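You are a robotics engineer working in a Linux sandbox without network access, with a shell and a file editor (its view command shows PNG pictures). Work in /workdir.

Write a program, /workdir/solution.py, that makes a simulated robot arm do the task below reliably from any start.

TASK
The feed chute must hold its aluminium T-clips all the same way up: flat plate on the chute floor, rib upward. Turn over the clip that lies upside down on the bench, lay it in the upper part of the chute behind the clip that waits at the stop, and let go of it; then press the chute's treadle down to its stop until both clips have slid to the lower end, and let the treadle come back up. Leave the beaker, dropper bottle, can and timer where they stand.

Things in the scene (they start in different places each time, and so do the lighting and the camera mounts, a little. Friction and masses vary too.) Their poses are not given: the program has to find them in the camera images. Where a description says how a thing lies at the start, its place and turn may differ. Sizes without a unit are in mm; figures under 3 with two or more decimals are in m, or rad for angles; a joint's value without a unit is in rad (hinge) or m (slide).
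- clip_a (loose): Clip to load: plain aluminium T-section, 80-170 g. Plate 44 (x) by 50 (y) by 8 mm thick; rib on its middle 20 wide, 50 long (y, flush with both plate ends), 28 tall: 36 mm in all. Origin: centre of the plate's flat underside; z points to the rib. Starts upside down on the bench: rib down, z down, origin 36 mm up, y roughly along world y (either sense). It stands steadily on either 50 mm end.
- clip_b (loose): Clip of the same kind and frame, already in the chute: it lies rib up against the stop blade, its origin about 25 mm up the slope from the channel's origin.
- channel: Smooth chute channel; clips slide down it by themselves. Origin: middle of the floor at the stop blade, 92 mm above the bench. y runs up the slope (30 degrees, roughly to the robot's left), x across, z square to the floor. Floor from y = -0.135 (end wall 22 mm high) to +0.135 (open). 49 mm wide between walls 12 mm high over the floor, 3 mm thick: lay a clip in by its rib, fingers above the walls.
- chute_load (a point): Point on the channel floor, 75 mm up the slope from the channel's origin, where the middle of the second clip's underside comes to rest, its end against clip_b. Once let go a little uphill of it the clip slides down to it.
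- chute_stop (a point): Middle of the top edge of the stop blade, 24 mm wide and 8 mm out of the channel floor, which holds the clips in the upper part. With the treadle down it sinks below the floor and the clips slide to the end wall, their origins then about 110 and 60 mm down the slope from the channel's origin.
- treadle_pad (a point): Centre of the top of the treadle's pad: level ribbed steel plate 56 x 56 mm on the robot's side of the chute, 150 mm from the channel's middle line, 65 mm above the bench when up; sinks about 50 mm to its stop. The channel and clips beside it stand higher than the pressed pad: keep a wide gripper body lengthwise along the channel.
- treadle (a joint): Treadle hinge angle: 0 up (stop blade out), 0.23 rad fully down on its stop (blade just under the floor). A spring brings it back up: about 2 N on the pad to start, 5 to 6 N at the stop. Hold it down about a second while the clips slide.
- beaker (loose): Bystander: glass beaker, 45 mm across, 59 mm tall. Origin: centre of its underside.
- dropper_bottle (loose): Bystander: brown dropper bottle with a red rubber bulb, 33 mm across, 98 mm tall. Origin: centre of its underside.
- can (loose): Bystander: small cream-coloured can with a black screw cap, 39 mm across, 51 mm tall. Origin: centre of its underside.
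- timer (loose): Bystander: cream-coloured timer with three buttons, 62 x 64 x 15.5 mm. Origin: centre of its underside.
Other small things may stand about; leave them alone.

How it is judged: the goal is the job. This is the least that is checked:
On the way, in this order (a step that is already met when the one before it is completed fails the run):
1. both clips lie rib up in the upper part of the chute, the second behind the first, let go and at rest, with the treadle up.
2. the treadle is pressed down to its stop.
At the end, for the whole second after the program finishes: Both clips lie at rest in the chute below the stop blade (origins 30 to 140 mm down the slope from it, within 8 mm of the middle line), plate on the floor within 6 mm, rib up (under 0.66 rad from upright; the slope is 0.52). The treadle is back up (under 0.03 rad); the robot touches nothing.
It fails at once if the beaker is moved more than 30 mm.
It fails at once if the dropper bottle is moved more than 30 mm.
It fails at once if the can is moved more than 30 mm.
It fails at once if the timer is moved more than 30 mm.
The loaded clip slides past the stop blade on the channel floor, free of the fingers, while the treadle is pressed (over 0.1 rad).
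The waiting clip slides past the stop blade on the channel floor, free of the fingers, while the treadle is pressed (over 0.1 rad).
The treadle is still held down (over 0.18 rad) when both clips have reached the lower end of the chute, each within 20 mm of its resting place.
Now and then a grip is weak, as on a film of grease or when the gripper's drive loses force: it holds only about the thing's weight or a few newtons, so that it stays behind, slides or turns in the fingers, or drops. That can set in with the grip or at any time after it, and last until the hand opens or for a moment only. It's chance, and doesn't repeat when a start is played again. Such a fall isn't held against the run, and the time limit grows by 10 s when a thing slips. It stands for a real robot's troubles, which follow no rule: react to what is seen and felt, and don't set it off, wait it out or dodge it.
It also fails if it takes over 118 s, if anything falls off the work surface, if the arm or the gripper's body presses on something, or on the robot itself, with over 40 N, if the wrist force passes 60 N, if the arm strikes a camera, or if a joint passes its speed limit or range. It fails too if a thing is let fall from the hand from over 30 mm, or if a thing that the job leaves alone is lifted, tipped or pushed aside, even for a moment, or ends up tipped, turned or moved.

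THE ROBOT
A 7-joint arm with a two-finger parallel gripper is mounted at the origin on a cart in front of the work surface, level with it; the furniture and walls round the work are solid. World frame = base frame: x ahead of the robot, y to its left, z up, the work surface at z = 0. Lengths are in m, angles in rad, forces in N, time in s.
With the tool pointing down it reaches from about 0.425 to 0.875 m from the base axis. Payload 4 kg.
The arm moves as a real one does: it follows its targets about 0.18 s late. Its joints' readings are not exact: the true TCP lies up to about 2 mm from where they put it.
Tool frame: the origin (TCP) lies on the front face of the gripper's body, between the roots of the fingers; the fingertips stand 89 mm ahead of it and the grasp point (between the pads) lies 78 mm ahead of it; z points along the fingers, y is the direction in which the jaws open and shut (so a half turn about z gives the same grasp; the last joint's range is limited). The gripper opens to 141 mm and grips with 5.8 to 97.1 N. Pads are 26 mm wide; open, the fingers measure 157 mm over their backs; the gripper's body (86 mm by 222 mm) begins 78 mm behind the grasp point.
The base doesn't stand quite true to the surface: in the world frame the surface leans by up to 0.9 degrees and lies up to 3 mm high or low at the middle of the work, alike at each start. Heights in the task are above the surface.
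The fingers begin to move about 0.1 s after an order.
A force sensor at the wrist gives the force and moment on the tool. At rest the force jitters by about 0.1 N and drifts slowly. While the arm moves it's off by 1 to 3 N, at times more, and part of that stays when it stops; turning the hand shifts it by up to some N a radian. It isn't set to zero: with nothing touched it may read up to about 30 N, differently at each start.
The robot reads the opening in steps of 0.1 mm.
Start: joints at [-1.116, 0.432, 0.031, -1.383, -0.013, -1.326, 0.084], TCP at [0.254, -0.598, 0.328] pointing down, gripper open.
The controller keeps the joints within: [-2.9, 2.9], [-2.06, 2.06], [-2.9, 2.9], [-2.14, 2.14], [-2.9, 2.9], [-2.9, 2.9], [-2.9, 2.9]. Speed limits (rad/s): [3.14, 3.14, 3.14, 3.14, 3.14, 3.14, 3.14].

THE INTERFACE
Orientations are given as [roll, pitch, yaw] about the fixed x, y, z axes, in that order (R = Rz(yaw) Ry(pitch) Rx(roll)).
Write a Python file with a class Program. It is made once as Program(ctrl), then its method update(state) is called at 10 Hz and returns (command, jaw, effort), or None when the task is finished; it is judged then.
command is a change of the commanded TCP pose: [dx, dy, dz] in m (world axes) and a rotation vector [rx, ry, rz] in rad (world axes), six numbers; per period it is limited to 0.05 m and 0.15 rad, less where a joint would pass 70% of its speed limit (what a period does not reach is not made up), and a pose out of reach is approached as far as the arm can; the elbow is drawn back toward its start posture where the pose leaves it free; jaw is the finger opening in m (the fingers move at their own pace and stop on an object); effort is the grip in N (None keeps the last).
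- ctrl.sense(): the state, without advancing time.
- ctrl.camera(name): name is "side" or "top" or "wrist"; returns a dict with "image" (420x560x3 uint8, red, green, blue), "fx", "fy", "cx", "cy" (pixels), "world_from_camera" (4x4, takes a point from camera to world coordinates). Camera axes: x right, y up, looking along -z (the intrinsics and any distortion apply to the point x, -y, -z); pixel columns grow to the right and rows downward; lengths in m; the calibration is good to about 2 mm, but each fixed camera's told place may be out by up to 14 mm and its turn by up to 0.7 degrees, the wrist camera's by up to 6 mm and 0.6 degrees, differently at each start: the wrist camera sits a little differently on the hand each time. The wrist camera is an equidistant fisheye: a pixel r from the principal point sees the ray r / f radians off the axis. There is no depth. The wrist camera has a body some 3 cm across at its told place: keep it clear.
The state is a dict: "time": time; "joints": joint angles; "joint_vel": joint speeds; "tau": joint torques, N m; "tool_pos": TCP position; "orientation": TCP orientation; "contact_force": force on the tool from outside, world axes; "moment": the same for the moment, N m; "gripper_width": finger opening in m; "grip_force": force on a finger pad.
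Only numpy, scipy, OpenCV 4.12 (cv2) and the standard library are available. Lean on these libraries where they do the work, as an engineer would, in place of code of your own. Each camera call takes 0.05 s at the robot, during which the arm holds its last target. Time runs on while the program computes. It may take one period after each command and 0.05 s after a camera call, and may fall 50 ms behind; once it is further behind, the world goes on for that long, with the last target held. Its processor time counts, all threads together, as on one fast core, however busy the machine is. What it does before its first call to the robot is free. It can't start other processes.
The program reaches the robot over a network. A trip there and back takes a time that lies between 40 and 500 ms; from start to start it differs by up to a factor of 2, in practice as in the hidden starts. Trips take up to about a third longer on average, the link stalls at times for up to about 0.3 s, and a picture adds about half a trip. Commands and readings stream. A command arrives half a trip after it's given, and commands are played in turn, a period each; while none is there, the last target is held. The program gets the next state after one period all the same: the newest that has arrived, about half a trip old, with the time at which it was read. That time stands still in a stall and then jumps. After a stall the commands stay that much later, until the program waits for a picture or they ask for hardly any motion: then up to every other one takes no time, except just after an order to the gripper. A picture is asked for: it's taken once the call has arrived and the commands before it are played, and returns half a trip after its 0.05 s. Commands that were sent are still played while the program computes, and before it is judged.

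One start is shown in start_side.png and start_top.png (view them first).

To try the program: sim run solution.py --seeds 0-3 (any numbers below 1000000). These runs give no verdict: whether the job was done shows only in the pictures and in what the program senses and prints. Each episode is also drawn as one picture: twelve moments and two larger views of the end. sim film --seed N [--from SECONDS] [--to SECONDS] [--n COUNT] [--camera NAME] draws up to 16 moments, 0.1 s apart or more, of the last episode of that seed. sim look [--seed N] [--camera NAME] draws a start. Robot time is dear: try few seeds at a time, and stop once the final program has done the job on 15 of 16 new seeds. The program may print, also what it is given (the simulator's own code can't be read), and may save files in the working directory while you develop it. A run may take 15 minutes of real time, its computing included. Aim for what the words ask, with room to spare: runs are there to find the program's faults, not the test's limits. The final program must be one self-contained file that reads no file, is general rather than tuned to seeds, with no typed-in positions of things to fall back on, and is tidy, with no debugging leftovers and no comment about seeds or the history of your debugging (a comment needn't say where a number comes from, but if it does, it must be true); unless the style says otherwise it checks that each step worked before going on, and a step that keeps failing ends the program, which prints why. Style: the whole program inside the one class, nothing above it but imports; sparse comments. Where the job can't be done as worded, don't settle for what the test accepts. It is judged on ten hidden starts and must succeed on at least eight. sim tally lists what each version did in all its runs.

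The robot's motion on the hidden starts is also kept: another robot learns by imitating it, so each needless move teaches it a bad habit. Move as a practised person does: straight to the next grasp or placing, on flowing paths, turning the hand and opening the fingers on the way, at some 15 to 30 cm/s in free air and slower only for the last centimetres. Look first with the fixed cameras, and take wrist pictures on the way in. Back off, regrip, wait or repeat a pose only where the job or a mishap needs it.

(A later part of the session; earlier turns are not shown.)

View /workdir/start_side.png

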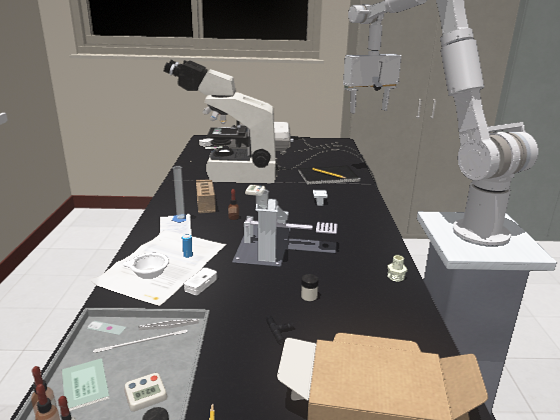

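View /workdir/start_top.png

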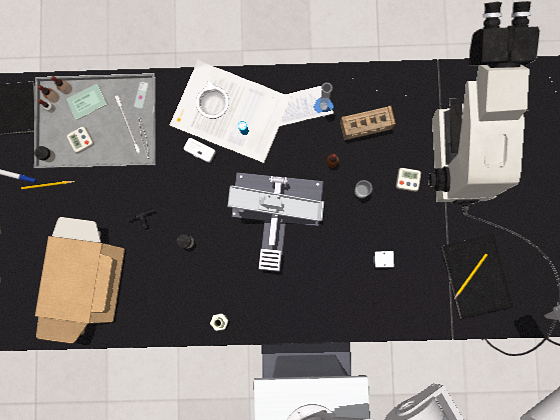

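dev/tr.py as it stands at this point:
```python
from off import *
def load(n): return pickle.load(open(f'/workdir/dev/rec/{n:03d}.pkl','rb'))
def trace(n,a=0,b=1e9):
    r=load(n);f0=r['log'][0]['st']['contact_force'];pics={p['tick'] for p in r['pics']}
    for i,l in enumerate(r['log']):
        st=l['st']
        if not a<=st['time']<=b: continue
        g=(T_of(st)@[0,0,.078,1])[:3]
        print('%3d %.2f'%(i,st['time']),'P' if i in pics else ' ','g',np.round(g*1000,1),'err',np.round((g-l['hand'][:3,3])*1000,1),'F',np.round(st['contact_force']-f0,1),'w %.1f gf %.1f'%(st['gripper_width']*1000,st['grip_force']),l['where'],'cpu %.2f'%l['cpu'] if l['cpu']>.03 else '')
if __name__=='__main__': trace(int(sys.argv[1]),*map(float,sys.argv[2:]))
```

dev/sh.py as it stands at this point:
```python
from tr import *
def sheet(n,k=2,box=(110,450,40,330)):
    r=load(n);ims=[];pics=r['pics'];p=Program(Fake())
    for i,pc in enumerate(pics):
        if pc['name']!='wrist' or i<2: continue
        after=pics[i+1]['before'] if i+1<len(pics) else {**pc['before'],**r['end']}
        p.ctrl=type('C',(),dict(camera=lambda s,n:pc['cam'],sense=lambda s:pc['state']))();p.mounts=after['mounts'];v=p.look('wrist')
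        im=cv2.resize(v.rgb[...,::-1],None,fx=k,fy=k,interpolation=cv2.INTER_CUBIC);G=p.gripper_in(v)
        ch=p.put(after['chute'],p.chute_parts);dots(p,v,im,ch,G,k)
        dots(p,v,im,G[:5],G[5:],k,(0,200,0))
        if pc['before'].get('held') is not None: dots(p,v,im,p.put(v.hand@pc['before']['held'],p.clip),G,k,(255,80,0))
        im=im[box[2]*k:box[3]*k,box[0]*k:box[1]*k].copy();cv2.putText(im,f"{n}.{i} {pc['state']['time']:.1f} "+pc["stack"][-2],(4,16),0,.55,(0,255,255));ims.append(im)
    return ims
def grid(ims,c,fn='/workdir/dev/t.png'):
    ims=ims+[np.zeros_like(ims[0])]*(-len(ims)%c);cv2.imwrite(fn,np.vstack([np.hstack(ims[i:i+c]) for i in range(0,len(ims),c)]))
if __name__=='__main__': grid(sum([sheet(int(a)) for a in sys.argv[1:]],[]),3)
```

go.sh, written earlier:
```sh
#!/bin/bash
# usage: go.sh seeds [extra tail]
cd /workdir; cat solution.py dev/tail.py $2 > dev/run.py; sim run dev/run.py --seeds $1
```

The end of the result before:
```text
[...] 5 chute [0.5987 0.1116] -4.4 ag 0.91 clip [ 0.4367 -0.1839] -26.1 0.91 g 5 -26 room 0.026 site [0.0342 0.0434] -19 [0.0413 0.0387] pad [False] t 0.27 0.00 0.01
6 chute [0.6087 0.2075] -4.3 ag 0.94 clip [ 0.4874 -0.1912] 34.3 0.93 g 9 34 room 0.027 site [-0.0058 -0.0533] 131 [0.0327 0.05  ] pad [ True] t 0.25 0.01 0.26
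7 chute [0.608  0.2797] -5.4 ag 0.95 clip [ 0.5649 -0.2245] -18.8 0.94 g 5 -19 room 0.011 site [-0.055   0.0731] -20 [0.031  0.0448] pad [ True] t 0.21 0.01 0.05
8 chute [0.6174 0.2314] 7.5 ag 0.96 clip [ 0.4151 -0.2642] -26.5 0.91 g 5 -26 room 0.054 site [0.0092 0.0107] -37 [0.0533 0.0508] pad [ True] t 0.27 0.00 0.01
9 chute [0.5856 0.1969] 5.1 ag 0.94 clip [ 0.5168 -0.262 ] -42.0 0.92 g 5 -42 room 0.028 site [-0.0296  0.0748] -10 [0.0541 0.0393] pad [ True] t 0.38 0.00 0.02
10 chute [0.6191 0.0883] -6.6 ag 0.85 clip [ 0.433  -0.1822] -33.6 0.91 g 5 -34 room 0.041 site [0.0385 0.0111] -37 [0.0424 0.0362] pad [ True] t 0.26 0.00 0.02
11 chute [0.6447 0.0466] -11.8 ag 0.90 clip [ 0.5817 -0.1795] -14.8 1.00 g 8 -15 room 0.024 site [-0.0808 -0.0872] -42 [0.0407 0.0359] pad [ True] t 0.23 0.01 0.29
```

```bash
cd /workdir; dev/go.sh 1-4; cd dev; cat > sm.py <<'E'
from tr import *
def summary(n):
    r=load(n);L=r['log'];p=Program(Fake());f0=L[0]['st']['contact_force'];m=r['end']['mounts'];D=np.linalg.inv(m['told'])@m['true']
    print('== rec',n,'T %.1f'%L[-1]['st']['time'],'mount',np.round(np.r_[D[:3,3]*1000,np.degrees(Rot.from_matrix(D[:3,:3]).as_rotvec())],2),'top',np.round(r['end']['top_error'][:2]*1000,1),'bz %.1f'%(r['end']['bench_z']*1000),'lean',r['end']['pad_lean'],'chute',np.round(r['end']['chute'][:3,3]*1000,1),np.round(np.degrees(r['end']['chute'][:2,2]),2))
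    Q=np.array([l['st']['joints'] for l in L]);print('   qmin',np.round(Q.min(0),2),'qmax',np.round(Q.max(0),2),'maxcpu',np.round(sorted([l['cpu'] for l in L])[-3:],2))
    for i,l in enumerate(L[:-1]):
        w=l['where'];nx=L[i+1]['where'];g=lambda k:(T_of(L[k]['st'])@[0,0,.078,1])[:3]
        if 'close' in w and 'close' not in nx: print('   closed t %.1f'%l['st']['time'],'w %.1f'%(L[i+1]['st']['gripper_width']*1000),'err',np.round((g(min(i+3,len(L)-1))-l['hand'][:3,3])*1000,1),'dF',np.round(L[i+2]['st']['contact_force']-L[i-2]['st']['contact_force'],1))
        if 'release' in w and 'release' not in nx: print('   released',w.split('/')[-3],'t %.1f'%l['st']['time'],'err',np.round((g(i+2)-l['hand'][:3,3])*1000,1),'Fz',np.round([(L[k]['st']['contact_force']-f0)[2] for k in range(i-4,i+6)],1))
    F=[(l['st']['contact_force']-f0)[2] for l in L if 'press' in l['where']]
    if F: print('   press ticks creep',sum(l['where'].endswith('press') for l in L),'Fmax %.1f'%max(F),'ticks>8N',sum(f>8 for f in F))
if __name__=='__main__':
    for a in sys.argv[1:]: summary(int(a))
E
python3 sm.py 1 2 3 4
```

```text
seed 1: ran (30.26 s, 0.22 s of it while the program computed)
  peaks (forces smoothed over 0.04 s; joint_speed as a share of its limit): {'wrist_N': 22.43, 'joint_speed': 0.58}
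  printed:
    The clip touched down early; lining it up again.
    Done: both clips lie at the lower end and the treadle is up.
    rec 3
seed 2: ran (24.49 s, 0.28 s of it while the program computed)
  peaks (forces smoothed over 0.04 s; joint_speed as a share of its limit): {'wrist_N': 23.46, 'joint_speed': 0.51}
  printed:
    Done: both clips lie at the lower end and the treadle is up.
    rec 2
seed 3: ran (23.1 s, 0.24 s of it while the program computed)
  peaks (forces smoothed over 0.04 s; joint_speed as a share of its limit): {'wrist_N': 21.63, 'joint_speed': 0.59}
  printed:
    Done: both clips lie at the lower end and the treadle is up.
    rec 1
seed 4: ran (33.99 s, 0.3 s of it while the program computed)
  peaks (forces smoothed over 0.04 s; joint_speed as a share of its limit): {'wrist_N': 21.67, 'joint_speed': 0.49}
  printed:
    The clip has moved in the fingers; setting it down for a new grip.
    Done: both clips lie at the lower end and the treadle is up.
    rec 4
seed 1 drawn, picture: /workdir/pics/film_7_1.png
seed 2 drawn, picture: /workdir/pics/film_7_2.png
seed 3 drawn, picture: /workdir/pics/film_7_3.png
seed 4 drawn, picture: /workdir/pics/film_7_4.png
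4 run
== rec 1 T 21.3 mount [ 0.07 -2.11 -0.83  0.34 -0.08 -0.12] top [-0.5 16.9] bz -4.0 lean 0.1 chute [580.4  76.6  -1.3] [0.2  0.01]
   qmin [-1.12  0.17 -0.33 -2.07 -0.68 -1.46  0.09] qmax [ 0.42  0.72  0.31 -1.38  0.55 -0.72  2.49] maxcpu [0.05 0.07 0.35]
   closed t 4.7 w 43.8 err [-0.3 -0.5  0. ] dF [-0.5 -0.7  2. ]
   released set_down t 7.9 err [0.3 0.1 0.2] Fz [-1.  -0.9 -0.9 -1.  -0.8 -0.8 -0.8 -0.3 -0.1 -0.5]
   closed t 10.5 w 19.9 err [ 0.4  1.7 -0.2] dF [ 0.5  0.2 -0.7]
   released load t 14.8 err [ 0.5 -2.7  1.9] Fz [-0.9 -0.9 -1.1 -0.8  2.7  3.8  4.1  4.1 -0.2 -0.8]
   press ticks creep 6 Fmax 21.4 ticks>8N 13
== rec 2 T 22.6 mount [-0.13  1.97  3.39  0.19  0.24  0.27] top [-12.2  -1.6] bz -4.7 lean 0.0 chute [619.6 109.8  -2.6] [0.97 0.28]
   qmin [-1.12  0.19 -0.32 -2.02 -0.55 -1.38  0.09] qmax [ 0.43  0.88  0.31 -1.38  0.69 -0.73  2.54] maxcpu [0.13 0.14 0.44]
   closed t 5.3 w 43.8 err [0.1 1.  0. ] dF [-0.5  0.2  1.6]
   released set_down t 8.6 err [-0.2  0.   0.1] Fz [-0.  -0.5 -0.9 -0.9 -0.9 -1.1 -0.6  0.3  0.1 -0.8]
   closed t 11.4 w 19.9 err [0.4 1.6 0. ] dF [-0.2 -0.   0.3]
   released load t 16.1 err [-0.2 -3.7  0.8] Fz [-0.6 -0.6 -0.6 -0.9  3.3  3.5  2.4  0.5  0.1 -0.3]
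   press ticks creep 7 Fmax 23.4 ticks>8N 14
== rec 3 T 28.5 mount [ 4.42  0.1   1.14  0.32 -0.   -0.2 ] top [  9.3 -21.3] bz -4.1 lean 0.12 chute [576.9  35.1  -2.1] [ 0.21 -0.34]
   qmin [-1.12  0.11 -0.37 -2.07 -0.56 -1.4  -0.06] qmax [ 0.46  0.78  0.32 -1.38  0.64 -0.71  2.49] maxcpu [0.06 0.07 0.43]
   closed t 5.2 w 43.8 err [-0.6 -0.7  0. ] dF [-0.1 -0.2  2.2]
   released set_down t 7.5 err [-0.4  0.   1.2] Fz [-0.7 -1.  -1.  -0.7 -0.7 11.5 13.8  0.2  0.3  0.6]
   closed t 9.3 w 43.8 err [ 0.2  1.7 -0.6] dF [-0.1  0.7 -0.8]
   released set_down t 12.6 err [-0.6 -0.6  0.2] Fz [-0.2 -0.3 -0.9 -0.5 -0.6 -0.4 -0.5  0.3  0.7  0.1]
   closed t 15.1 w 19.9 err [ 0.1  0.8 -0.3] dF [-0.1 -0.3 -0.3]
   released load t 22.1 err [-0.  -0.3  0.3] Fz [-0.6  0.1 -0.6 -1.1 -0.9 -0.8 -0.6  0.4  0.3  0.5]
   press ticks creep 6 Fmax 22.6 ticks>8N 13
== rec 4 T 32.2 mount [ 0.34 -5.13  5.76  0.45 -0.01 -0.36] top [14.4 -9.2] bz -3.7 lean 0.0 chute [650.5  40.5  -3.2] [0.81 0.19]
   qmin [-1.12  0.16 -0.66 -2.09 -1.05 -1.37 -0.88] qmax [ 0.53  1.01  0.32 -1.38  0.68 -0.74  2.41] maxcpu [0.08 0.32 0.41]
   closed t 6.0 w 43.8 err [-0.4 -0.3  0. ] dF [-0.3  0.8  2.4]
   released set_down t 12.2 err [-7.3 -8.1  2.5] Fz [ 1.8 -0.2  1.   3.3  8.2 10.1 12.4  2.1  0.4  0.2]
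   closed t 15.4 w 43.8 err [0.9 1.5 0.2] dF [0.1 0.5 1. ]
   released set_down t 18.7 err [-0.3 -0.  -0. ] Fz [-1.4 -0.8 -1.1 -1.3 -1.2 -1.5 -0.8  0.4  0.  -0.7]
   closed t 21.3 w 19.9 err [0.3 1.  0. ] dF [-0.1 -0.1  0.6]
   released load t 25.9 err [-0.1 -0.5  1.6] Fz [-1.4 -1.2 -1.3 -1.1 -1.1  1.5  2.5  0.1 -0.1 -0.2]
   press ticks creep 6 Fmax 21.2 ticks>8N 13
```

```bash
cd /workdir/dev; export OMP_NUM_THREADS=1; python3 -c "
from sh import *
a=sheet(3);b=sheet(4);c=sheet(1);grid([a[1],a[3],a[4],b[0],b[1],b[2],b[4],c[2],sheet(2)[2]],3)"; python3 tr.py 3 17 22.5; python3 tr.py 4 5.5 12.6
```

View /workdir/dev/t.png

```text
152 17.06   g [487.1  -0.6 166.9] err [-26.4 -64.5 -25.1] F [-0.3 -0.3 -2.6] w 19.9 gf 19.8 load/travel/move 
153 17.18   g [493.6  21.3 177.3] err [-20.4 -44.3 -12.9] F [ 0.5  0.8 -1. ] w 19.9 gf 19.8 load/travel/move 
154 17.28 P g [498.7  38.9 184.1] err [-18.9 -27.6  -6.6] F [ 0.3  0.1 -0.9] w 19.9 gf 19.8 load/move cpu 0.05
155 17.77   g [511.5  68.3 190.2] err [-13.7  -0.2  -1.5] F [-0.3  0.2 -0.8] w 19.9 gf 19.8 load/move 
156 17.87   g [512.4  67.  190. ] err [-24.4  -4.7  -2.9] F [ 0.2  0.2 -0.7] w 19.9 gf 19.8 load/move 
157 17.95   g [513.   66.2 189.9] err [-35.3  -8.8  -3.8] F [-0.5  0.1 -0.9] w 19.9 gf 19.8 load/move 
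158 18.02   g [514.3  66.1 190. ] err [-44.3 -12.2  -3.7] F [-0.7  0.1 -0.9] w 19.9 gf 19.8 load/move 
159 18.18   g [523.   68.  191.1] err [-44.5 -13.8  -1.1] F [-0.7 -0.1 -0.7] w 19.9 gf 19.8 load/move 
160 18.26   g [531.   70.2 191.9] err [-40.6 -15.3   5.4] F [ 0.1  0.2 -0.5] w 19.9 gf 19.8 load/move 
161 18.37   g [542.6  73.7 192.8] err [-28.3 -14.7  13.2] F [ 0.2 -0.1 -0.9] w 19.9 gf 19.8 load/move 
162 18.45   g [551.   76.3 192.9] err [-19.4 -14.7  19.3] F [ 0.3  0.6 -0.8] w 19.9 gf 19.8 load/move 
163 18.57   g [560.5  79.4 192.3] err [ -9.4 -13.8  23.6] F [-0.2 -0.1 -0.5] w 19.9 gf 19.8 load/move 
164 18.67   g [566.4  82.4 189.7] err [ -3.1 -12.6  24.9] F [ 0.9 -0.  -0.5] w 19.9 gf 19.8 load/move 
165 18.74   g [568.1  84.5 186. ] err [ -1.  -11.9  24.1] F [-0.3 -0.1 -0.1] w 19.9 gf 19.8 load/move 
166 18.86   g [569.6  88.1 179.3] err [ 0.6 -9.1 19.3] F [-0.1  0.2 -0.6] w 19.9 gf 19.8 load/move 
167 18.95   g [571.1  90.9 175.3] err [ 2.1 -6.4 15.3] F [-0.2  0.6  1.8] w 19.9 gf 19.8 load/move 
168 19.07   g [572.9  87.5 172.7] err [ 2.2 -2.1 -1.4] F [ 0.1 -2.3  9.1] w 19.9 gf 19.9 load/move 
169 19.16   g [574.1  83.2 170.1] err [ 3.5 -6.4 -8.4] F [ 2.7 -5.8  9.7] w 19.9 gf 20.0 load/travel/move 
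170 19.27   g [574.1  82.9 169.4] err [  3.6  -6.6 -17.9] F [ 0.2 -5.1 18.6] w 19.9 gf 20.1 load/travel/move 
171 19.35   g [574.   82.8 168.8] err [  4.1  -6.5 -32. ] F [-0.6 -3.8 21.1] w 19.9 gf 20.1 load/travel/move 
172 19.46   g [574.1  82.7 169.1] err [  5.9  -5.8 -50.1] F [ 1.2 -2.5  8.5] w 19.9 gf 20.0 load/travel/move 
173 19.55   g [571.8  83.  169.8] err [  9.2  -3.1 -71.7] F [-0.2 -1.1 -1.4] w 19.9 gf 19.9 load/travel/move 
174 19.66   g [569.7  88.3 175.3] err [ 27.1  10.9 -72.1] F [-0.3 -0.4 -1.6] w 19.9 gf 19.9 load/travel/move 
175 19.77   g [569.1  93.6 187.2] err [ 41.4  22.6 -44.6] F [ 0.4  1.5 -1.8] w 19.9 gf 19.9 load/travel/move 
176 19.85   g [568.7  91.4 200. ] err [ 47.7  23.3 -15.6] F [ 0.1 -0.2 -1.6] w 19.9 gf 19.9 load/travel/move 
177 19.93   g [567.4  90.1 213.5] err [48.6 23.  10.8] F [ 0.2 -0.1 -1.9] w 19.9 gf 19.9 load/travel/move 
178 20.07   g [557.7  85.4 237.6] err [39.5 18.5 43.2] F [0.2 0.3 2.2] w 19.9 gf 19.9 load/travel/move 
179 20.11   g [552.6  82.8 241. ] err [34.4 15.9 50.2] F [1.4 1.1 2.4] w 19.9 gf 19.9 load/travel/move 
180 20.26 P g [532.1  73.6 230.9] err [10.2  6.  39.3] F [-0.3  0.3 -0.2] w 19.9 gf 19.9 load/move cpu 0.05
181 20.72   g [518.1  67.7 192.9] err [-12.2  -1.6  -0.4] F [-0.1 -0.  -0.8] w 19.9 gf 19.9 load/move 
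182 20.77   g [518.   67.5 192. ] err [-24.   -4.4  -3.3] F [-0.2  0.2 -0.7] w 19.9 gf 19.9 load/move 
183 20.88   g [518.   67.2 191.2] err [-35.2  -7.5  -5.4] F [-0.3 -0.  -0.6] w 19.9 gf 19.9 load/move 
184 21.01   g [518.8  66.7 189.6] err [-44.3 -11.   -6.7] F [-1.2  0.1 -1.3] w 19.9 gf 19.9 load/move 
185 21.11   g [524.8  68.2 190.7] err [-44.5 -13.3  -1.1] F [ 0.1  0.4 -0.9] w 19.9 gf 19.9 load/move 
186 21.21   g [531.4  69.7 192.4] err [-37.2 -15.1   7.9] F [-1.  -0.  -1.1] w 19.9 gf 19.9 load/move 
187 21.32   g [542.2  72.4 194.2] err [-26.  -15.3  16. ] F [-0.7 -0.2 -0.9] w 19.9 gf 19.9 load/move 
188 21.38   g [548.4  74.  195. ] err [-19.3 -16.2  21.9] F [-0.4 -0.5 -0.8] w 19.9 gf 19.9 load/move 
189 21.52   g [561.3  78.1 194. ] err [ -6. -14.  25.] F [ 0.5  0.3 -0.6] w 19.9 gf 19.9 load/move 
190 21.58   g [564.3  80.  191.5] err [ -2.8 -13.7  25.4] F [ 0.  -0.2 -0.4] w 19.9 gf 19.9 load/move 
191 21.70   g [567.   84.1 185. ] err [  0.1 -10.5  20.9] F [-0.1 -0.1 -0.6] w 19.9 gf 19.9 load/move 
192 21.81   g [569.2  88.2 180.1] err [ 2.3 -6.4 16. ] F [0.4 0.3 0.1] w 19.9 gf 19.9 load/move 
193 21.90   g [568.8  90.4 175.3] err [ 2.  -4.3 11.2] F [-0.5 -0.1 -0.6] w 19.9 gf 19.9 load/move 
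194 21.98   g [568.3  91.6 171.7] err [ 1.4 -3.   7.7] F [-0.3 -0.1 -1.1] w 19.9 gf 19.9 load/release/wait 
195 22.11   g [567.6  93.2 167.1] err [ 0.7 -1.5  3. ] F [ 0.1  0.4 -0.9] w 19.9 gf 19.9 load/release/wait 
196 22.22   g [567.1  94.1 165. ] err [-0.1  1.4 -2.4] F [-0.1  0.3 -0.8] w 19.9 gf 19.9 load/travel/move 
197 22.30   g [566.9  94.4 164.3] err [ -0.5   6.1 -10. ] F [ 0.1  0.2 -0.6] w 19.9 gf 19.9 load/travel/move 
198 22.41   g [566.6  94.3 164. ] err [  0.4  13.7 -20.3] F [0.  0.1 0.4] w 24.8 gf 0.0 load/travel/move 
 42 5.62   g [ 592.9 -174.2   44.9] err [-0.3  3.4 20.9] F [ 0.9  0.7 -0. ] w 66.0 gf 0.0 fetch/close/wait 
 43 5.69   g [ 593.4 -175.1   39. ] err [ 0.2  2.5 15. ] F [1.  0.3 0. ] w 66.0 gf 0.0 fetch/close/wait 
 44 5.82   g [ 593.7 -176.3   30.7] err [0.5 1.3 6.7] F [0.6 0.1 0.1] w 66.0 gf 0.0 fetch/close/wait 
 45 5.92   g [ 593.3 -177.1   26.1] err [0.1 0.5 2.1] F [ 0.6  0.2 -0.5] w 63.6 gf 0.0 fetch/close/wait 
 46 5.98   g [ 593.1 -177.4   25. ] err [-0.1  0.2  1. ] F [ 0.8  0.4 -0.1] w 57.3 gf 0.0 fetch/close/wait 
 47 6.10   g [ 592.6 -177.7   24. ] err [-0.5 -0.1 -4.3] F [0.7 0.8 1.1] w 43.8 gf 20.0 fetch/set_down/travel/move cpu 0.32
 48 6.30   g [ 592.7 -177.8   24. ] err [ -0.1  -0.  -13.3] F [0.3 0.9 2.5] w 43.8 gf 20.0 fetch/set_down/travel/move 
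 49 6.38   g [ 592.8 -177.9   24. ] err [  1.2   0.7 -26.3] F [0.3 0.8 2.8] w 43.8 gf 20.0 fetch/set_down/travel/move 
 50 6.51   g [ 592.8 -177.7   23.8] err [  3.1   2.  -36.9] F [ 1.2  0.1 -0.6] w 43.8 gf 20.0 fetch/set_down/travel/move 
 51 6.60   g [ 592.2 -177.1   24.1] err [  5.   4. -45.] F [ 0.7  0.8 -1.1] w 43.8 gf 20.0 fetch/set_down/travel/move 
 52 6.71   g [ 591.7 -176.6   26. ] err [  7.3   6.1 -49.9] F [ 0.5  0.7 -2.7] w 43.8 gf 20.0 fetch/set_down/travel/move 
 53 6.80   g [ 591.5 -177.3   34.2] err [  9.9   7.1 -46.7] F [ 0.4  1.2 -2.4] w 43.8 gf 20.0 fetch/set_down/travel/move 
 54 6.89   g [ 591.1 -178.5   45.3] err [ 12.3   7.5 -39.3] F [ 1.1  1.  -0.9] w 43.8 gf 20.0 fetch/set_down/travel/move 
 55 6.99   g [ 589.8 -179.7   56.3] err [ 13.8   8.  -31.2] F [ 1.9  0.6 -0.7] w 43.8 gf 20.0 fetch/set_down/travel/move 
 56 7.10   g [ 587.4 -181.1   65.9] err [ 14.2   8.2 -23.9] F [ 0.5  0.3 -1.3] w 43.8 gf 20.0 fetch/set_down/travel/move 
 57 7.19   g [ 585.  -182.5   72.4] err [ 14.6   8.5 -19.3] F [ 0.8 -0.  -1.2] w 43.8 gf 20.0 fetch/set_down/travel/move 
 58 7.30   g [ 582.2 -184.    79.3] err [ 14.6   8.6 -13.8] F [ 1.7  0.2 -0.8] w 43.8 gf 20.0 fetch/set_down/travel/move 
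 59 7.38   g [ 580.5 -185.3   84.4] err [15.7  9.  -9.7] F [ 0.7 -0.1 -0.7] w 43.8 gf 20.0 fetch/set_down/travel/move 
 60 7.51   g [ 577.1 -187.1   89. ] err [15.1  8.8 -5.9] F [ 0.8  0.2 -0.8] w 43.8 gf 20.0 fetch/set_down/travel/move 
 61 7.60   g [ 574.5 -188.5   91.2] err [15.3  9.  -4.1] F [ 1.   0.6 -0.4] w 43.8 gf 20.0 fetch/set_down/travel/move 
 62 7.69   g [ 571.9 -190.    93. ] err [15.5  9.2 -2.6] F [ 1.2  0.6 -0.4] w 43.8 gf 20.0 fetch/set_down/travel/move 
 63 7.81   g [ 568.6 -191.8   94.6] err [15.   9.1 -1. ] F [ 1.3  0.  -1.4] w 43.8 gf 20.0 fetch/set_down/travel/move 
 64 7.91   g [ 565.8 -193.3   95.6] err [15.   9.2  0.1] F [ 0.9  1.  -0.9] w 43.8 gf 20.0 fetch/set_down/travel/move 
 65 7.98   g [ 563.7 -194.5   96.2] err [15.7  9.6  0.9] F [ 0.7  0.9 -1.1] w 43.8 gf 20.0 fetch/set_down/travel/move 
 66 8.06   g [ 561.7 -195.7   96.6] err [16.5 10.1  1.7] F [ 1.1  0.  -0.9] w 43.8 gf 20.0 fetch/set_down/travel/move 
 67 8.14   g [ 559.3 -197.    96.8] err [16.9 10.4  2.5] F [ 0.6 -0.4 -0.6] w 43.8 gf 20.0 fetch/set_down/travel/move 
 68 8.30   g [ 555.  -199.5   96.9] err [15.4  9.6  3.2] F [ 0.8  0.7 -0.5] w 43.8 gf 20.0 fetch/set_down/travel/move 
 69 8.40   g [ 552.2 -201.    96.7] err [15.4  9.7  3.8] F [-0.1  0.4 -1.2] w 43.8 gf 20.0 fetch/set_down/travel/move 
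 70 8.47   g [ 550.1 -202.2   96.5] err [16.1 10.2  4.5] F [ 0.2  0.5 -0.8] w 43.8 gf 20.0 fetch/set_down/travel/move 
 71 8.58   g [ 547.1 -203.9   96. ] err [15.9 10.1  5.2] F [-0.  -0.3 -1.2] w 43.8 gf 20.0 fetch/set_down/travel/move 
 72 8.69   g [ 544.1 -205.6   95.4] err [15.7 10.   6. ] F [ 0.9  0.3 -1.1] w 43.8 gf 20.0 fetch/set_down/travel/move 
 73 8.78   g [ 541.6 -207.1   94.8] err [16.  10.2  7.1] F [ 0.8  0.7 -0.5] w 43.8 gf 20.0 fetch/set_down/travel/move 
 74 8.90   g [ 538.4 -208.9   93.8] err [15.6 10.   8.1] F [ 0.7  1.  -0.9] w 43.8 gf 20.0 fetch/set_down/travel/move 
 75 9.00   g [ 535.6 -210.5   92.7] err [15.7 10.1  9.7] F [ 0.7  0.2 -1.2] w 43.8 gf 20.0 fetch/set_down/travel/move 
 76 9.11   g [ 532.7 -212.2   91.4] err [15.5 10.  11.5] F [ 0.4 -0.1 -0.2] w 43.8 gf 20.0 fetch/set_down/travel/move 
 77 9.18   g [ 530.6 -213.4   90.3] err [16.2 10.5 14.5] F [-0.3  0.8 -0.4] w 43.8 gf 20.0 fetch/set_down/travel/move 
 78 9.28   g [ 527.9 -215.    88.5] err [15.9 10.3 17.7] F [ 0.9  0.2 -1.2] w 43.8 gf 20.0 fetch/set_down/travel/move 
 79 9.38   g [ 525.4 -216.4   86.7] err [15.3  9.9 21.4] F [ 0.4  0.6 -0.5] w 43.8 gf 20.0 fetch/set_down/travel/move 
 80 9.46   g [ 523.1 -217.7   84.6] err [14.4  9.4 26. ] F [ 0.2  0.3 -0.4] w 43.8 gf 20.0 fetch/set_down/travel/move 
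 81 9.54   g [ 520.8 -219.1   82.2] err [12.8  8.5 31.4] F [0.2 0.3 0. ] w 43.8 gf 20.0 fetch/set_down/travel/move 
 82 9.71   g [ 516.5 -221.6   75.7] err [ 8.6  6.1 28.7] F [0.1 0.4 0.1] w 43.8 gf 20.0 fetch/set_down/travel/move 
 83 9.81 P g [ 514.3 -222.8   70.8] err [ 6.4  4.8 24. ] F [ 0.5  0.  -0.7] w 43.8 gf 20.0 fetch/set_down/move 
 84 10.31   g [ 509.4 -226.4   49. ] err [1.5 1.3 2.6] F [ 0.3  0.5 -1.3] w 43.8 gf 20.0 fetch/set_down/move 
 85 10.39   g [ 509.5 -226.6   48.2] err [1.5 1.  2.3] F [ 0.1  0.5 -1.2] w 43.8 gf 20.0 fetch/set_down/move 
 86 10.48   g [ 509.1 -226.9   47.5] err [1.2 0.8 2.4] F [ 0.   0.5 -1.1] w 43.8 gf 20.0 fetch/set_down/move 
 87 10.59   g [ 508.1 -227.4   45.9] err [0.2 0.3 1.8] F [ 0.4  0.2 -1.2] w 43.8 gf 20.0 fetch/set_down/move 
 88 10.68   g [ 507.  -227.3   44. ] err [-0.9  0.4  1.1] F [ 0.   0.8 -1.6] w 43.8 gf 20.0 fetch/set_down/move 
 89 10.75   g [ 507.  -227.6   44. ] err [-1.   0.1  2.3] F [ 0.1  0.6 -1.8] w 43.8 gf 20.0 fetch/set_down/move 
 90 10.91   g [ 507.3 -228.5   44.1] err [-0.6 -0.9  3.7] F [ 0.   0.7 -1.1] w 43.8 gf 20.0 fetch/set_down/move 
 91 11.00   g [ 507.  -228.5   42.9] err [-1.  -0.9  4. ] F [ 0.6  1.3 -1.1] w 43.8 gf 20.0 fetch/set_down/move 
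 92 11.10   g [ 506.4 -228.6   41.4] err [-1.5 -1.   4. ] F [ 0.1  1.5 -1.6] w 43.8 gf 20.0 fetch/set_down/move 
 93 11.20   g [ 505.8 -229.3   40.5] err [-2.1 -1.7  4.8] F [0.2 0.5 0.7] w 43.8 gf 20.0 fetch/set_down/move 
 94 11.29   g [ 505.7 -229.3   39.2] err [-2.2 -1.6  5.4] F [0.4 0.7 1.3] w 43.8 gf 20.0 fetch/set_down/move 
 95 11.37   g [ 505.5 -229.3   38. ] err [-2.4 -1.6  6.1] F [-0.2  0.7  1.5] w 43.8 gf 20.0 fetch/set_down/move 
 96 11.44   g [ 505.2 -229.2   36.7] err [-2.8 -1.5  6.7] F [0.4 0.8 1.4] w 43.8 gf 20.0 fetch/set_down/move 
 97 11.58   g [ 504.5 -229.    34.4] err [-3.4 -1.3  6.2] F [0.5 0.3 0.8] w 43.8 gf 20.0 fetch/set_down/move 
 98 11.69   g [ 504.6 -229.2   32.5] err [-3.3 -1.6  6.1] F [0.1 0.5 1.3] w 43.7 gf 20.0 fetch/set_down/move 
 99 11.80   g [ 503.8 -229.8   30.4] err [-4.1 -2.1  5.7] F [1.3 0.1 1.8] w 43.7 gf 20.0 fetch/set_down/move 
100 11.90   g [ 501.  -231.6   29.1] err [-6.9 -3.9  4.4] F [-0.9  0.4 -0.2] w 43.6 gf 20.0 fetch/set_down/move 
101 12.00   g [ 499.6 -235.4   28.9] err [-8.4 -7.8  4.3] F [-0.5 -1.2  1. ] w 43.6 gf 20.0 fetch/set_down/move 
102 12.09   g [ 500.5 -234.7   28. ] err [-7.5 -7.1  3.4] F [-0.8 -0.5  3.3] w 43.6 gf 20.0 fetch/set_down/release/wait 
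103 12.18   g [ 501.2 -234.7   27.6] err [-6.7 -7.1  2.9] F [-1.3 -0.5  8.2] w 43.6 gf 20.0 fetch/set_down/release/wait 
104 12.30   g [ 500.5 -235.9   27.3] err [-7.4 -8.3 -1.2] F [-1.  -0.9 10.1] w 43.6 gf 20.0 fetch/reach_for/travel/move 
105 12.40   g [ 500.6 -235.8   27.2] err [-7.3 -8.1 -9. ] F [-1.5 -0.7 12.4] w 43.6 gf 20.0 fetch/reach_for/travel/move 
106 12.49   g [ 500.9 -236.1   26.8] err [ -6.9  -8.2 -21.4] F [-2.4  1.   2.1] w 44.6 gf 0.0 fetch/reach_for/travel/move
```

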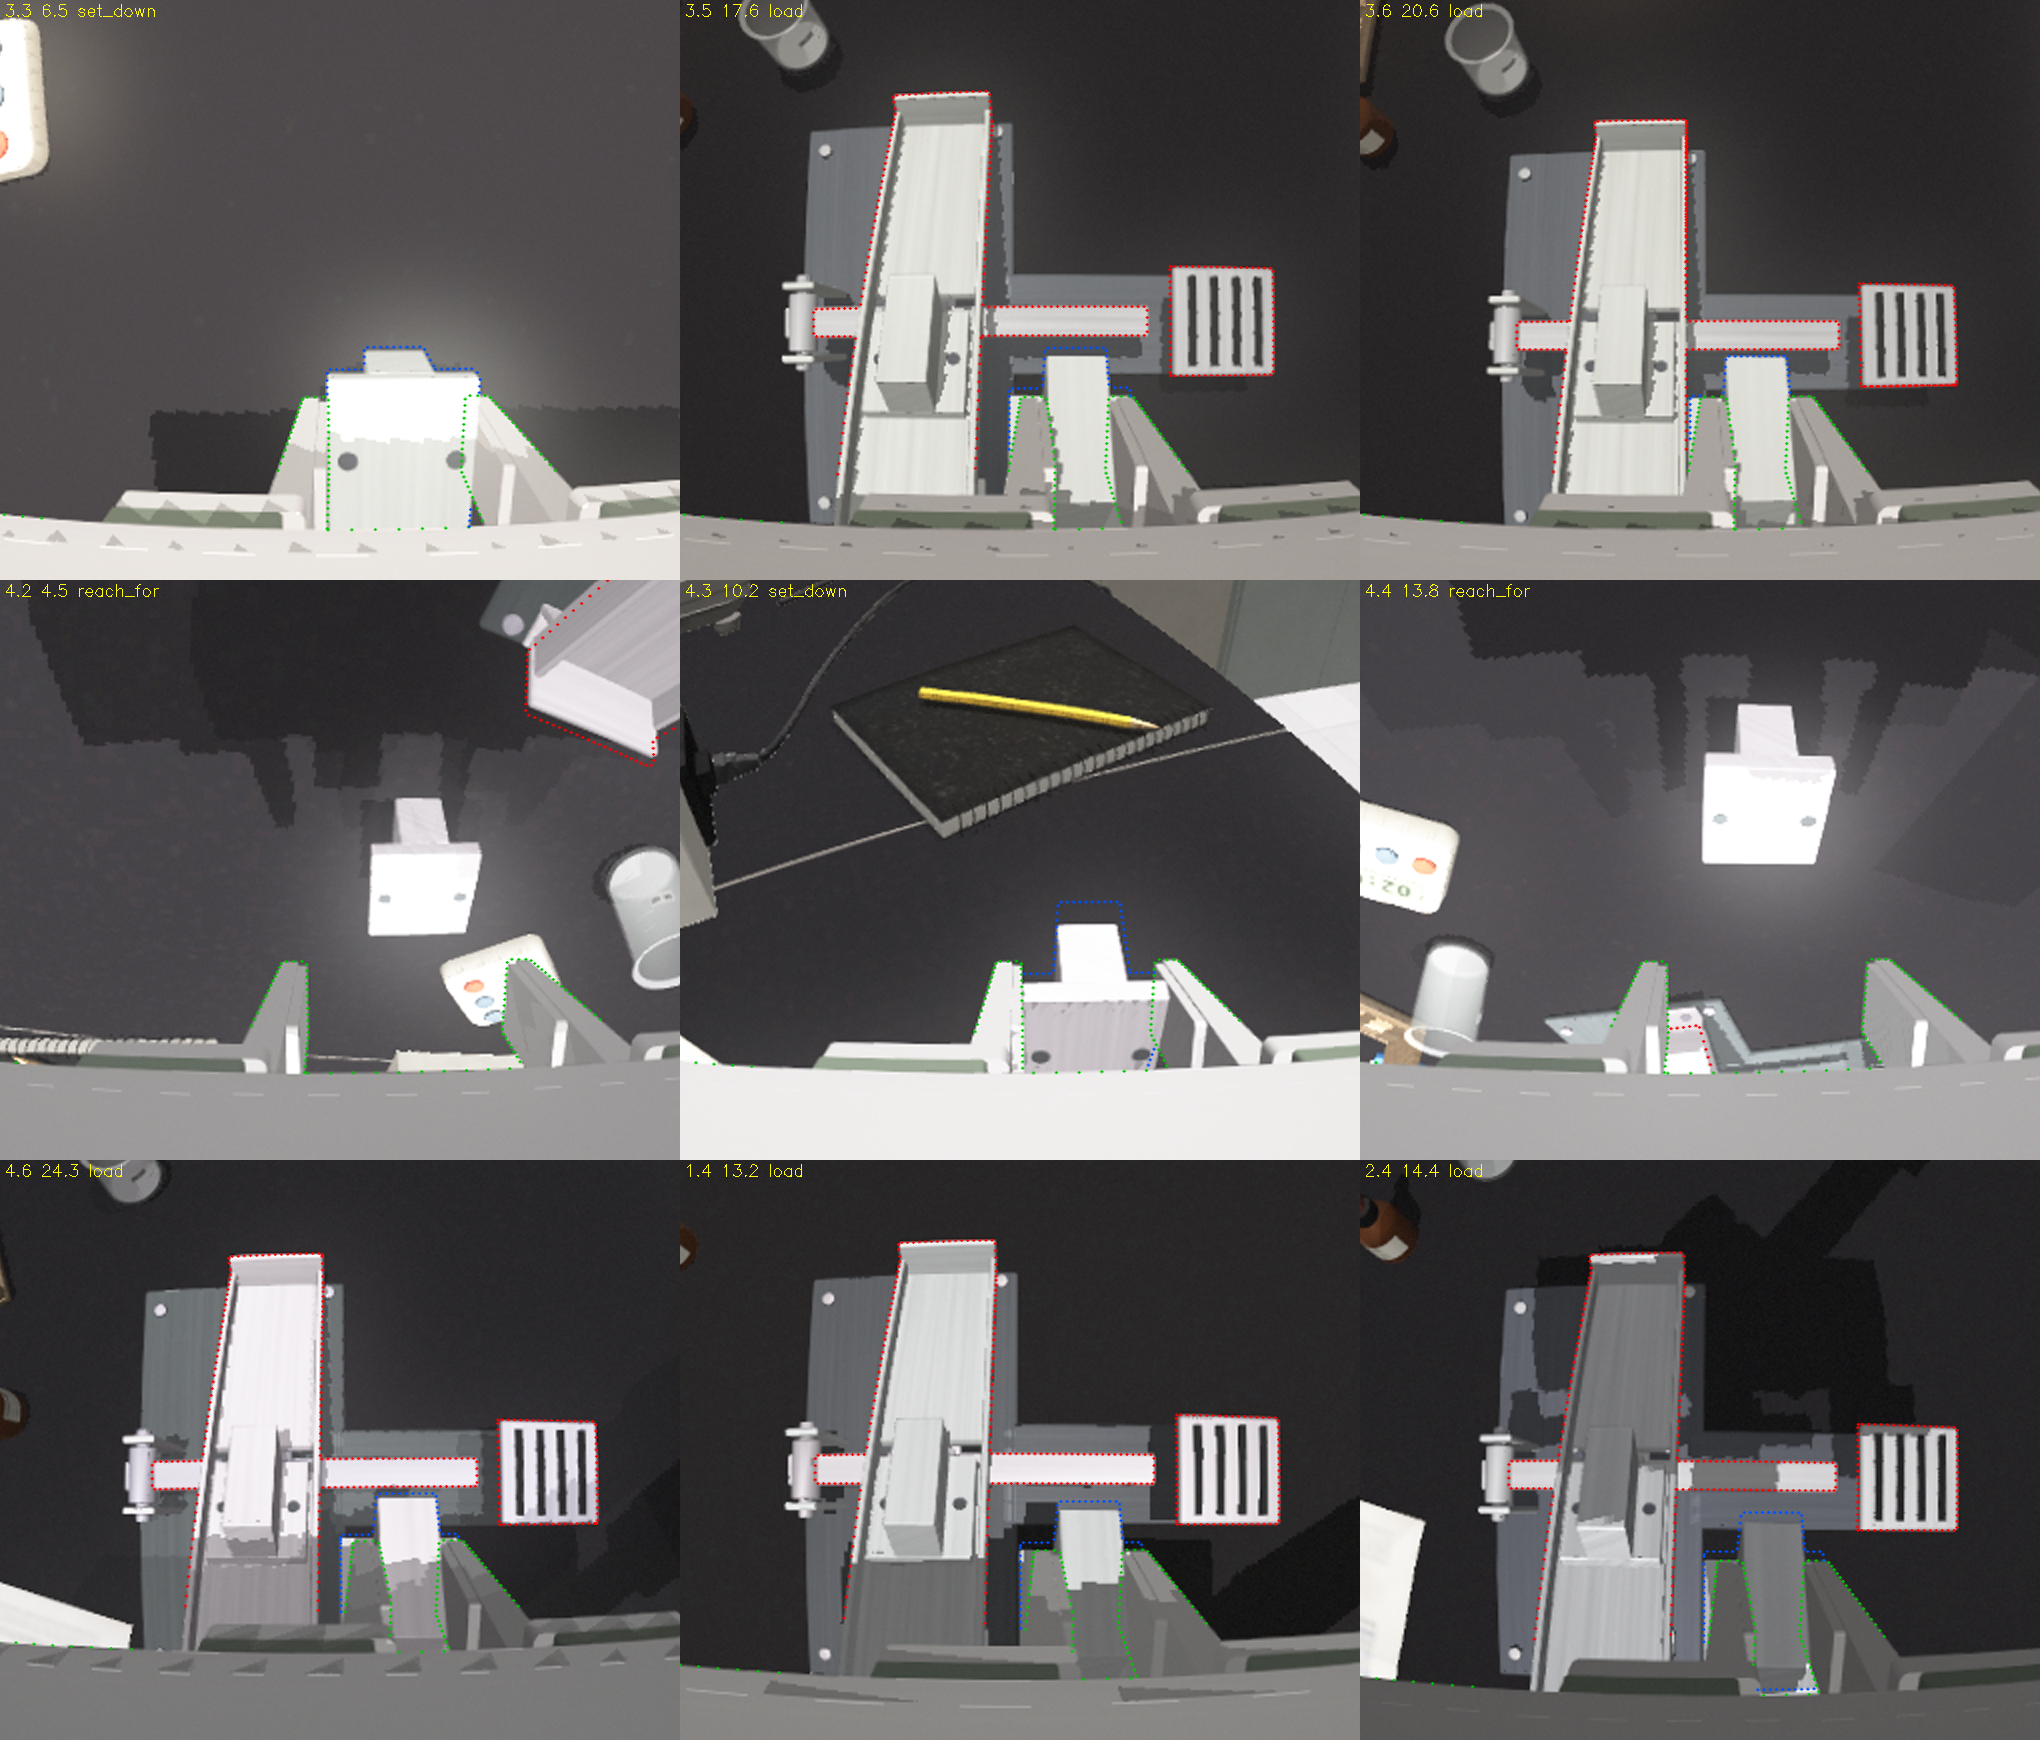

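```bash
cd /workdir/dev; export OMP_NUM_THREADS=1; cat > dyn.py <<'E'
from tr import *
from scipy import signal
from scipy.optimize import least_squares
def segs(n):
    r=load(n);L=r['log'];cuts=sorted({p['tick'] for p in r['pics']})+[len(L)];out=[]
    for a,b in zip(cuts,cuts[1:]):
        if b-a<25 or 'press' in L[a]['where']: continue
        H=np.array([l['hand'] for l in L[a-1 if a else 0:b]]);t=np.array([l['st']['time'] for l in L[a+1:b]]);M=np.array([T_of(l['st']) for l in L[a+1:b]])
        Wc=H[:,:3,3]-.3504*H[:,:3,2];Wm=M[:,:3,3]-.2724*M[:,:3,2]
        t0=np.percentile(t-.1*np.arange(len(t)),80);out.append((Wc,t-t0,Wm,H[:,:3,2],M[:,:3,2],L[a]['where']))
    return out
def cyl(W):return np.c_[np.arctan2(W[:,1],W[:,0])*.55,np.hypot(W[:,0],W[:,1]),W[:,2]]
tt=np.arange(0,12,.01)
def model(x,c):
    w,z,tau,b=x[:4];u=np.interp(tt,.1*np.arange(len(c)),c)-c[0]
    num,den=signal.bilinear([b,1],np.polymul([1/w**2,2*z/w,1],[tau,1]),100);return signal.lfilter(num,den,u)+c[0]
for n in (1,2,3,4):
  for Wc,t,Wm,zc,zm,wh in segs(n):
    out=[]
    for k in range(3):
        c,m=cyl(Wc)[:,k],cyl(Wm)[:,k];keep=t>.8
        f=lambda x:(np.interp(t-x[4],tt,model(x,c))-m)[keep]*1000
        r=least_squares(f,[7,.6,.03,.15,.1],bounds=([2,.1,.005,0,-.4],[30,3,1,1,.6]),loss='soft_l1');y=model(r.x,np.r_[0,np.ones(40)])
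        out.append('%s rms %.1f os %.2f'%(np.round(r.x,2),np.sqrt(np.mean(r.fun**2)),y.max()-1))
    print(n,wh[:22].ljust(22),' | '.join(out))
E
python3 dyn.py; python3 tr.py 1 9 11;python3 tr.py 1 13 15.2
```

```text
1 fetch/reach_for/move   [8.08 0.31 0.18 0.01 0.04] rms 1.5 os 0.13 | [9.33 0.95 0.04 0.1  0.16] rms 0.2 os 0.00 | [28.61  3.    0.01  0.17  0.27] rms 1.3 os -0.00
1 fetch/set_down/move    [6.9  0.55 0.17 0.11 0.09] rms 2.1 os 0.07 | [14.12  1.36  0.02  0.13  0.24] rms 0.5 os -0.00 | [3.43 1.58 0.01 0.83 0.21] rms 1.3 os 0.00
1 load/move              [9.73 0.1  0.18 0.04 0.24] rms 1.1 os 0.28 | [13.94  0.55  0.66  0.65  0.33] rms 2.0 os 0.11 | [8.07 3.   0.34 1.   0.13] rms 2.5 os 0.09
2 fetch/reach_for/travel [6.42 3.   0.22 1.   0.22] rms 0.6 os 0.03 | [ 3.04  0.53  0.91  0.82 -0.06] rms 0.2 os 0.09 | [5.84 0.12 0.4  0.06 0.08] rms 0.3 os 0.13
2 fetch/reach_for/move   [9.82 0.46 0.32 0.3  0.24] rms 0.7 os 0.14 | [10.96  0.97  0.31  0.33  0.21] rms 0.4 os 0.01 | [9.17 0.56 0.18 0.11 0.17] rms 3.6 os 0.02
2 fetch/set_down/move    [6.81 0.44 0.17 0.   0.07] rms 4.7 os 0.10 | [8.41 3.   0.18 0.76 0.21] rms 1.9 os 0.03 | [9.36 1.09 0.01 0.15 0.27] rms 2.6 os -0.00
2 load/move              [9.3  0.1  0.17 0.   0.19] rms 1.6 os 0.29 | [17.28  1.25  0.58  0.56  0.25] rms 2.6 os -0.00 | [7.72 3.   0.18 0.87 0.19] rms 1.2 os 0.05
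3 fetch/reach_for/travel [5.72 0.86 0.01 0.16 0.23] rms 0.6 os 0.02 | [30.    3.    0.01  0.19  0.37] rms 0.6 os -0.00 | [ 4.35  0.25  0.51  0.13 -0.07] rms 0.4 os 0.05
3 fetch/reach_for/move   [22.58  0.54  0.12  0.19  0.35] rms 0.4 os 0.44 | [17.33  0.78  0.01  0.02  0.21] rms 0.2 os 0.02 | [8.92 0.25 0.18 0.09 0.15] rms 0.7 os 0.22
3 fetch/set_down/move    [6.4  0.38 0.19 0.05 0.03] rms 1.3 os 0.12 | [15.79  1.73  0.01  0.16  0.25] rms 0.4 os -0.00 | [6.03 3.   0.12 1.   0.16] rms 1.0 os 0.02
3 fetch/set_down/move    [7.7  0.63 0.12 0.09 0.1 ] rms 1.3 os 0.05 | [9.21 1.09 0.01 0.14 0.21] rms 0.6 os 0.00 | [2.96 1.63 0.01 1.   0.19] rms 1.1 os 0.01
3 load/move              [10.46  2.76  0.51  0.21 -0.26] rms 2.3 os -0.00 | [3.2  1.73 0.01 1.   0.19] rms 0.4 os 0.01 | [10.03  1.75  0.01  0.27  0.23] rms 2.6 os -0.00
3 load/move              [13.81  1.34  0.01  0.16  0.24] rms 0.2 os 0.00 | [11.88  0.75  0.78  0.76  0.19] rms 0.5 os 0.01 | [6.34 1.39 0.07 0.35 0.17] rms 1.3 os 0.00
4 fetch/reach_for/travel [5.01 0.65 0.18 0.17 0.16] rms 0.4 os 0.06 | [5.44 2.67 0.19 1.   0.25] rms 0.5 os 0.02 | [4.46 0.23 0.45 0.09 0.02] rms 0.6 os 0.09
4 fetch/reach_for/move   [7.8  0.4  1.   0.96 0.27] rms 0.1 os 0.21 | [7.6  0.55 0.27 0.19 0.12] rms 0.3 os 0.03 | [6.05 1.78 0.01 0.57 0.3 ] rms 2.0 os 0.04
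4 fetch/set_down/move    [4.63 0.59 1.   0.96 0.04] rms 1.2 os 0.08 | [6.25 3.   0.18 1.   0.17] rms 0.3 os 0.03 | [10.39  1.21  0.02  0.14  0.24] rms 1.7 os -0.00
4 fetch/reach_for/move   [7.15 0.49 1.   0.94 0.16] rms 1.1 os 0.12 | [3.34 1.77 0.09 1.   0.17] rms 0.2 os 0.02 | [11.69  1.16  0.01  0.12  0.26] rms 1.4 os -0.00
4 fetch/set_down/move    [8.25 0.62 0.15 0.11 0.13] rms 2.0 os 0.04 | [2.79 1.53 0.01 1.   0.22] rms 0.7 os 0.02 | [5.95 3.   0.12 1.   0.18] rms 1.3 os 0.01
4 load/move              [16.03  0.1   0.36  0.35  0.33] rms 0.9 os 0.63 | [30.    0.95  0.82  0.8   0.28] rms 0.3 os -0.00 | [20.11  2.53  0.01  0.21  0.31] rms 1.1 os 0.00
 75 9.03   g [ 465.9 -196.6   28.4] err [-2.8  7.5 -5.6] F [ 1.1  0.7 -0.1] w 66.0 gf 0.0 fetch/move 
 76 9.12   g [ 462.8 -197.9   28. ] err [-5.6  7.9 -5.4] F [ 0.4 -0.3 -0.6] w 66.0 gf 0.0 fetch/move 
 77 9.22   g [ 462.3 -199.7   28.2] err [-5.6  7.8 -4.2] F [ 0.4  0.2 -0.3] w 66.0 gf 0.0 fetch/move 
 78 9.29   g [ 462.2 -201.    28.4] err [-5.3  8.  -3. ] F [-0.2 -0.3  0.5] w 66.0 gf 0.0 fetch/move 
 79 9.38   g [ 461.5 -202.5   28.5] err [-5.7  7.7 -1.9] F [-0.4  0.  -1.1] w 66.0 gf 0.0 fetch/move 
 80 9.53   g [ 462.  -205.5   30.5] err [-4.9  5.5  0.8] F [-0.2 -0.1  0.8] w 66.0 gf 0.0 fetch/move 
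 81 9.62   g [ 462. -207.   30.] err [-4.9  4.6  0.9] F [0.1 0.3 0.5] w 66.0 gf 0.0 fetch/move 
 82 9.73   g [ 460.6 -210.8   28.7] err [-6.1  1.  -0.1] F [ 0.5 -0.2  0.3] w 66.0 gf 0.0 fetch/move 
 83 9.83   g [ 458.8 -215.9   27.8] err [-8.  -4.1 -1.1] F [ 0.2 -0.2 -0.1] w 66.0 gf 0.0 fetch/close/wait 
 84 9.93   g [ 458.3 -218.3   26.9] err [-8.5 -6.4 -1.9] F [-0.2 -0.5  0.3] w 66.0 gf 0.0 fetch/close/wait 
 85 10.03   g [ 458.5 -218.9   26.4] err [-8.2 -7.  -2.4] F [-0.2  0.1 -0.6] w 66.0 gf 0.0 fetch/close/wait 
 86 10.10   g [ 458.5 -219.4   26.2] err [-8.2 -7.5 -2.6] F [-0.3 -0.5 -0.6] w 66.0 gf 0.0 fetch/close/wait 
 87 10.21   g [ 460.7 -217.7   26.8] err [-6.1 -5.8 -2. ] F [-0.2 -0.5 -0.4] w 63.6 gf 0.0 fetch/close/wait 
 88 10.31   g [ 463.2 -215.2   27.7] err [-3.6 -3.3 -1.1] F [-0.4 -0.6 -0.2] w 51.7 gf 0.0 fetch/close/wait 
 89 10.41   g [ 464.7 -213.6   28.2] err [-2.  -1.7 -0.6] F [-0.1 -0.3 -0.5] w 37.8 gf 0.0 fetch/close/wait 
 90 10.51   g [ 465.8 -212.4   28.5] err [-1.  -0.6 -0.3] F [-0.3 -0.2 -0. ] w 23.6 gf 0.0 fetch/close/wait 
 91 10.62   g [ 466.7 -211.3   28.6] err [-0.1  0.4 -4.2] F [ 0.  -0.2 -1.2] w 19.9 gf 19.8 load/travel/move 
 92 10.73   g [ 467.1 -210.5   28.6] err [ -0.   -0.5 -12.8] F [ 0.1 -0.4 -0.9] w 19.9 gf 19.8 load/travel/move 
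 93 10.81   g [ 467.2 -210.2   28.6] err [ -0.7  -5.3 -24.6] F [-0.2 -0.3 -0.4] w 19.9 gf 19.8 load/travel/move 
 94 10.90   g [ 467.3 -209.9   28.6] err [ -2.2 -14.9 -38. ] F [-0.2 -0.6 -0.3] w 19.9 gf 19.8 load/travel/move 
114 13.32   g [519.4 124.4 190.5] err [-13.7   2.2  -1.7] F [-0.2 -0.3 -0.8] w 19.9 gf 19.8 load/move 
115 13.42   g [520.2 123.5 190.2] err [-24.5   1.6  -3.6] F [-0.2 -0.2 -1.1] w 19.9 gf 19.8 load/move 
116 13.52   g [521.1 123.  190.1] err [-35.1   1.3  -4.8] F [-0.5 -0.2 -1.2] w 19.9 gf 19.8 load/move 
117 13.60   g [523.2 122.6 190.4] err [-43.4   0.8  -4.7] F [-0.7 -0.2 -1.8] w 19.9 gf 19.8 load/move 
118 13.68   g [527.5 122.2 191.1] err [-48.3  -0.4  -2.5] F [-0.8 -0.2 -1. ] w 19.9 gf 19.8 load/move 
119 13.80   g [537.4 121.7 192.6] err [-42.1  -3.7   5.1] F [-0.5 -0.5 -0.7] w 19.9 gf 19.8 load/move 
120 13.91   g [547.7 121.6 193.7] err [-31.7  -6.7  12.8] F [-0.  -0.2 -1.2] w 19.9 gf 19.8 load/move 
121 14.00   g [557.  121.7 194.3] err [-22.3  -9.3  19.1] F [-0.1  0.2 -0.8] w 19.9 gf 19.8 load/move 
122 14.06   g [562.3 121.8 194.3] err [-16.9 -11.4  23.8] F [-1.2 -0.1 -0.4] w 19.9 gf 19.8 load/move 
123 14.21   g [573.4 122.8 192. ] err [ -5.7 -12.3  25.2] F [ 0.3 -0.3 -0.5] w 19.9 gf 19.8 load/move 
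124 14.31   g [576.4 124.  187.2] err [ -2.7 -12.4  23.3] F [ 0.5 -0.1 -1. ] w 19.9 gf 19.8 load/move 
125 14.42   g [578.  127.1 181. ] err [ -1.1 -10.3  18.9] F [-0.1 -0.2 -0.9] w 19.9 gf 19.8 load/move 
126 14.52   g [579.1 131.2 176.2] err [ 0.  -6.2 14.1] F [-0.1 -0.2 -0.9] w 19.9 gf 19.8 load/move 
127 14.62   g [580.  134.6 172.1] err [ 0.9 -2.8 10. ] F [ 0.1 -0.2 -1.1] w 19.9 gf 19.8 load/move 
128 14.72   g [580.1 136.1 168.3] err [ 1.  -1.3  6.2] F [-0.3  0.  -0.8] w 19.9 gf 19.8 load/release/wait 
129 14.82   g [579.6 136.7 165.2] err [ 0.5 -0.7  3.1] F [-0.2 -1.7  2.7] w 19.9 gf 19.8 load/release/wait 
130 14.92   g [579.6 135.1 164.2] err [ 0.5 -0.4 -1.1] F [ 0.2 -2.   3.8] w 19.9 gf 19.8 load/travel/move 
131 14.93   g [579.6 134.7 164. ] err [ 0.9  3.6 -8.3] F [ 0.1 -1.7  4.1] w 19.9 gf 19.8 load/travel/move 
132 14.93   g [579.6 134.7 164. ] err [  3.2  10.8 -18.3] F [ 0.1 -1.7  4.1] w 19.9 gf 19.8 load/travel/move
```

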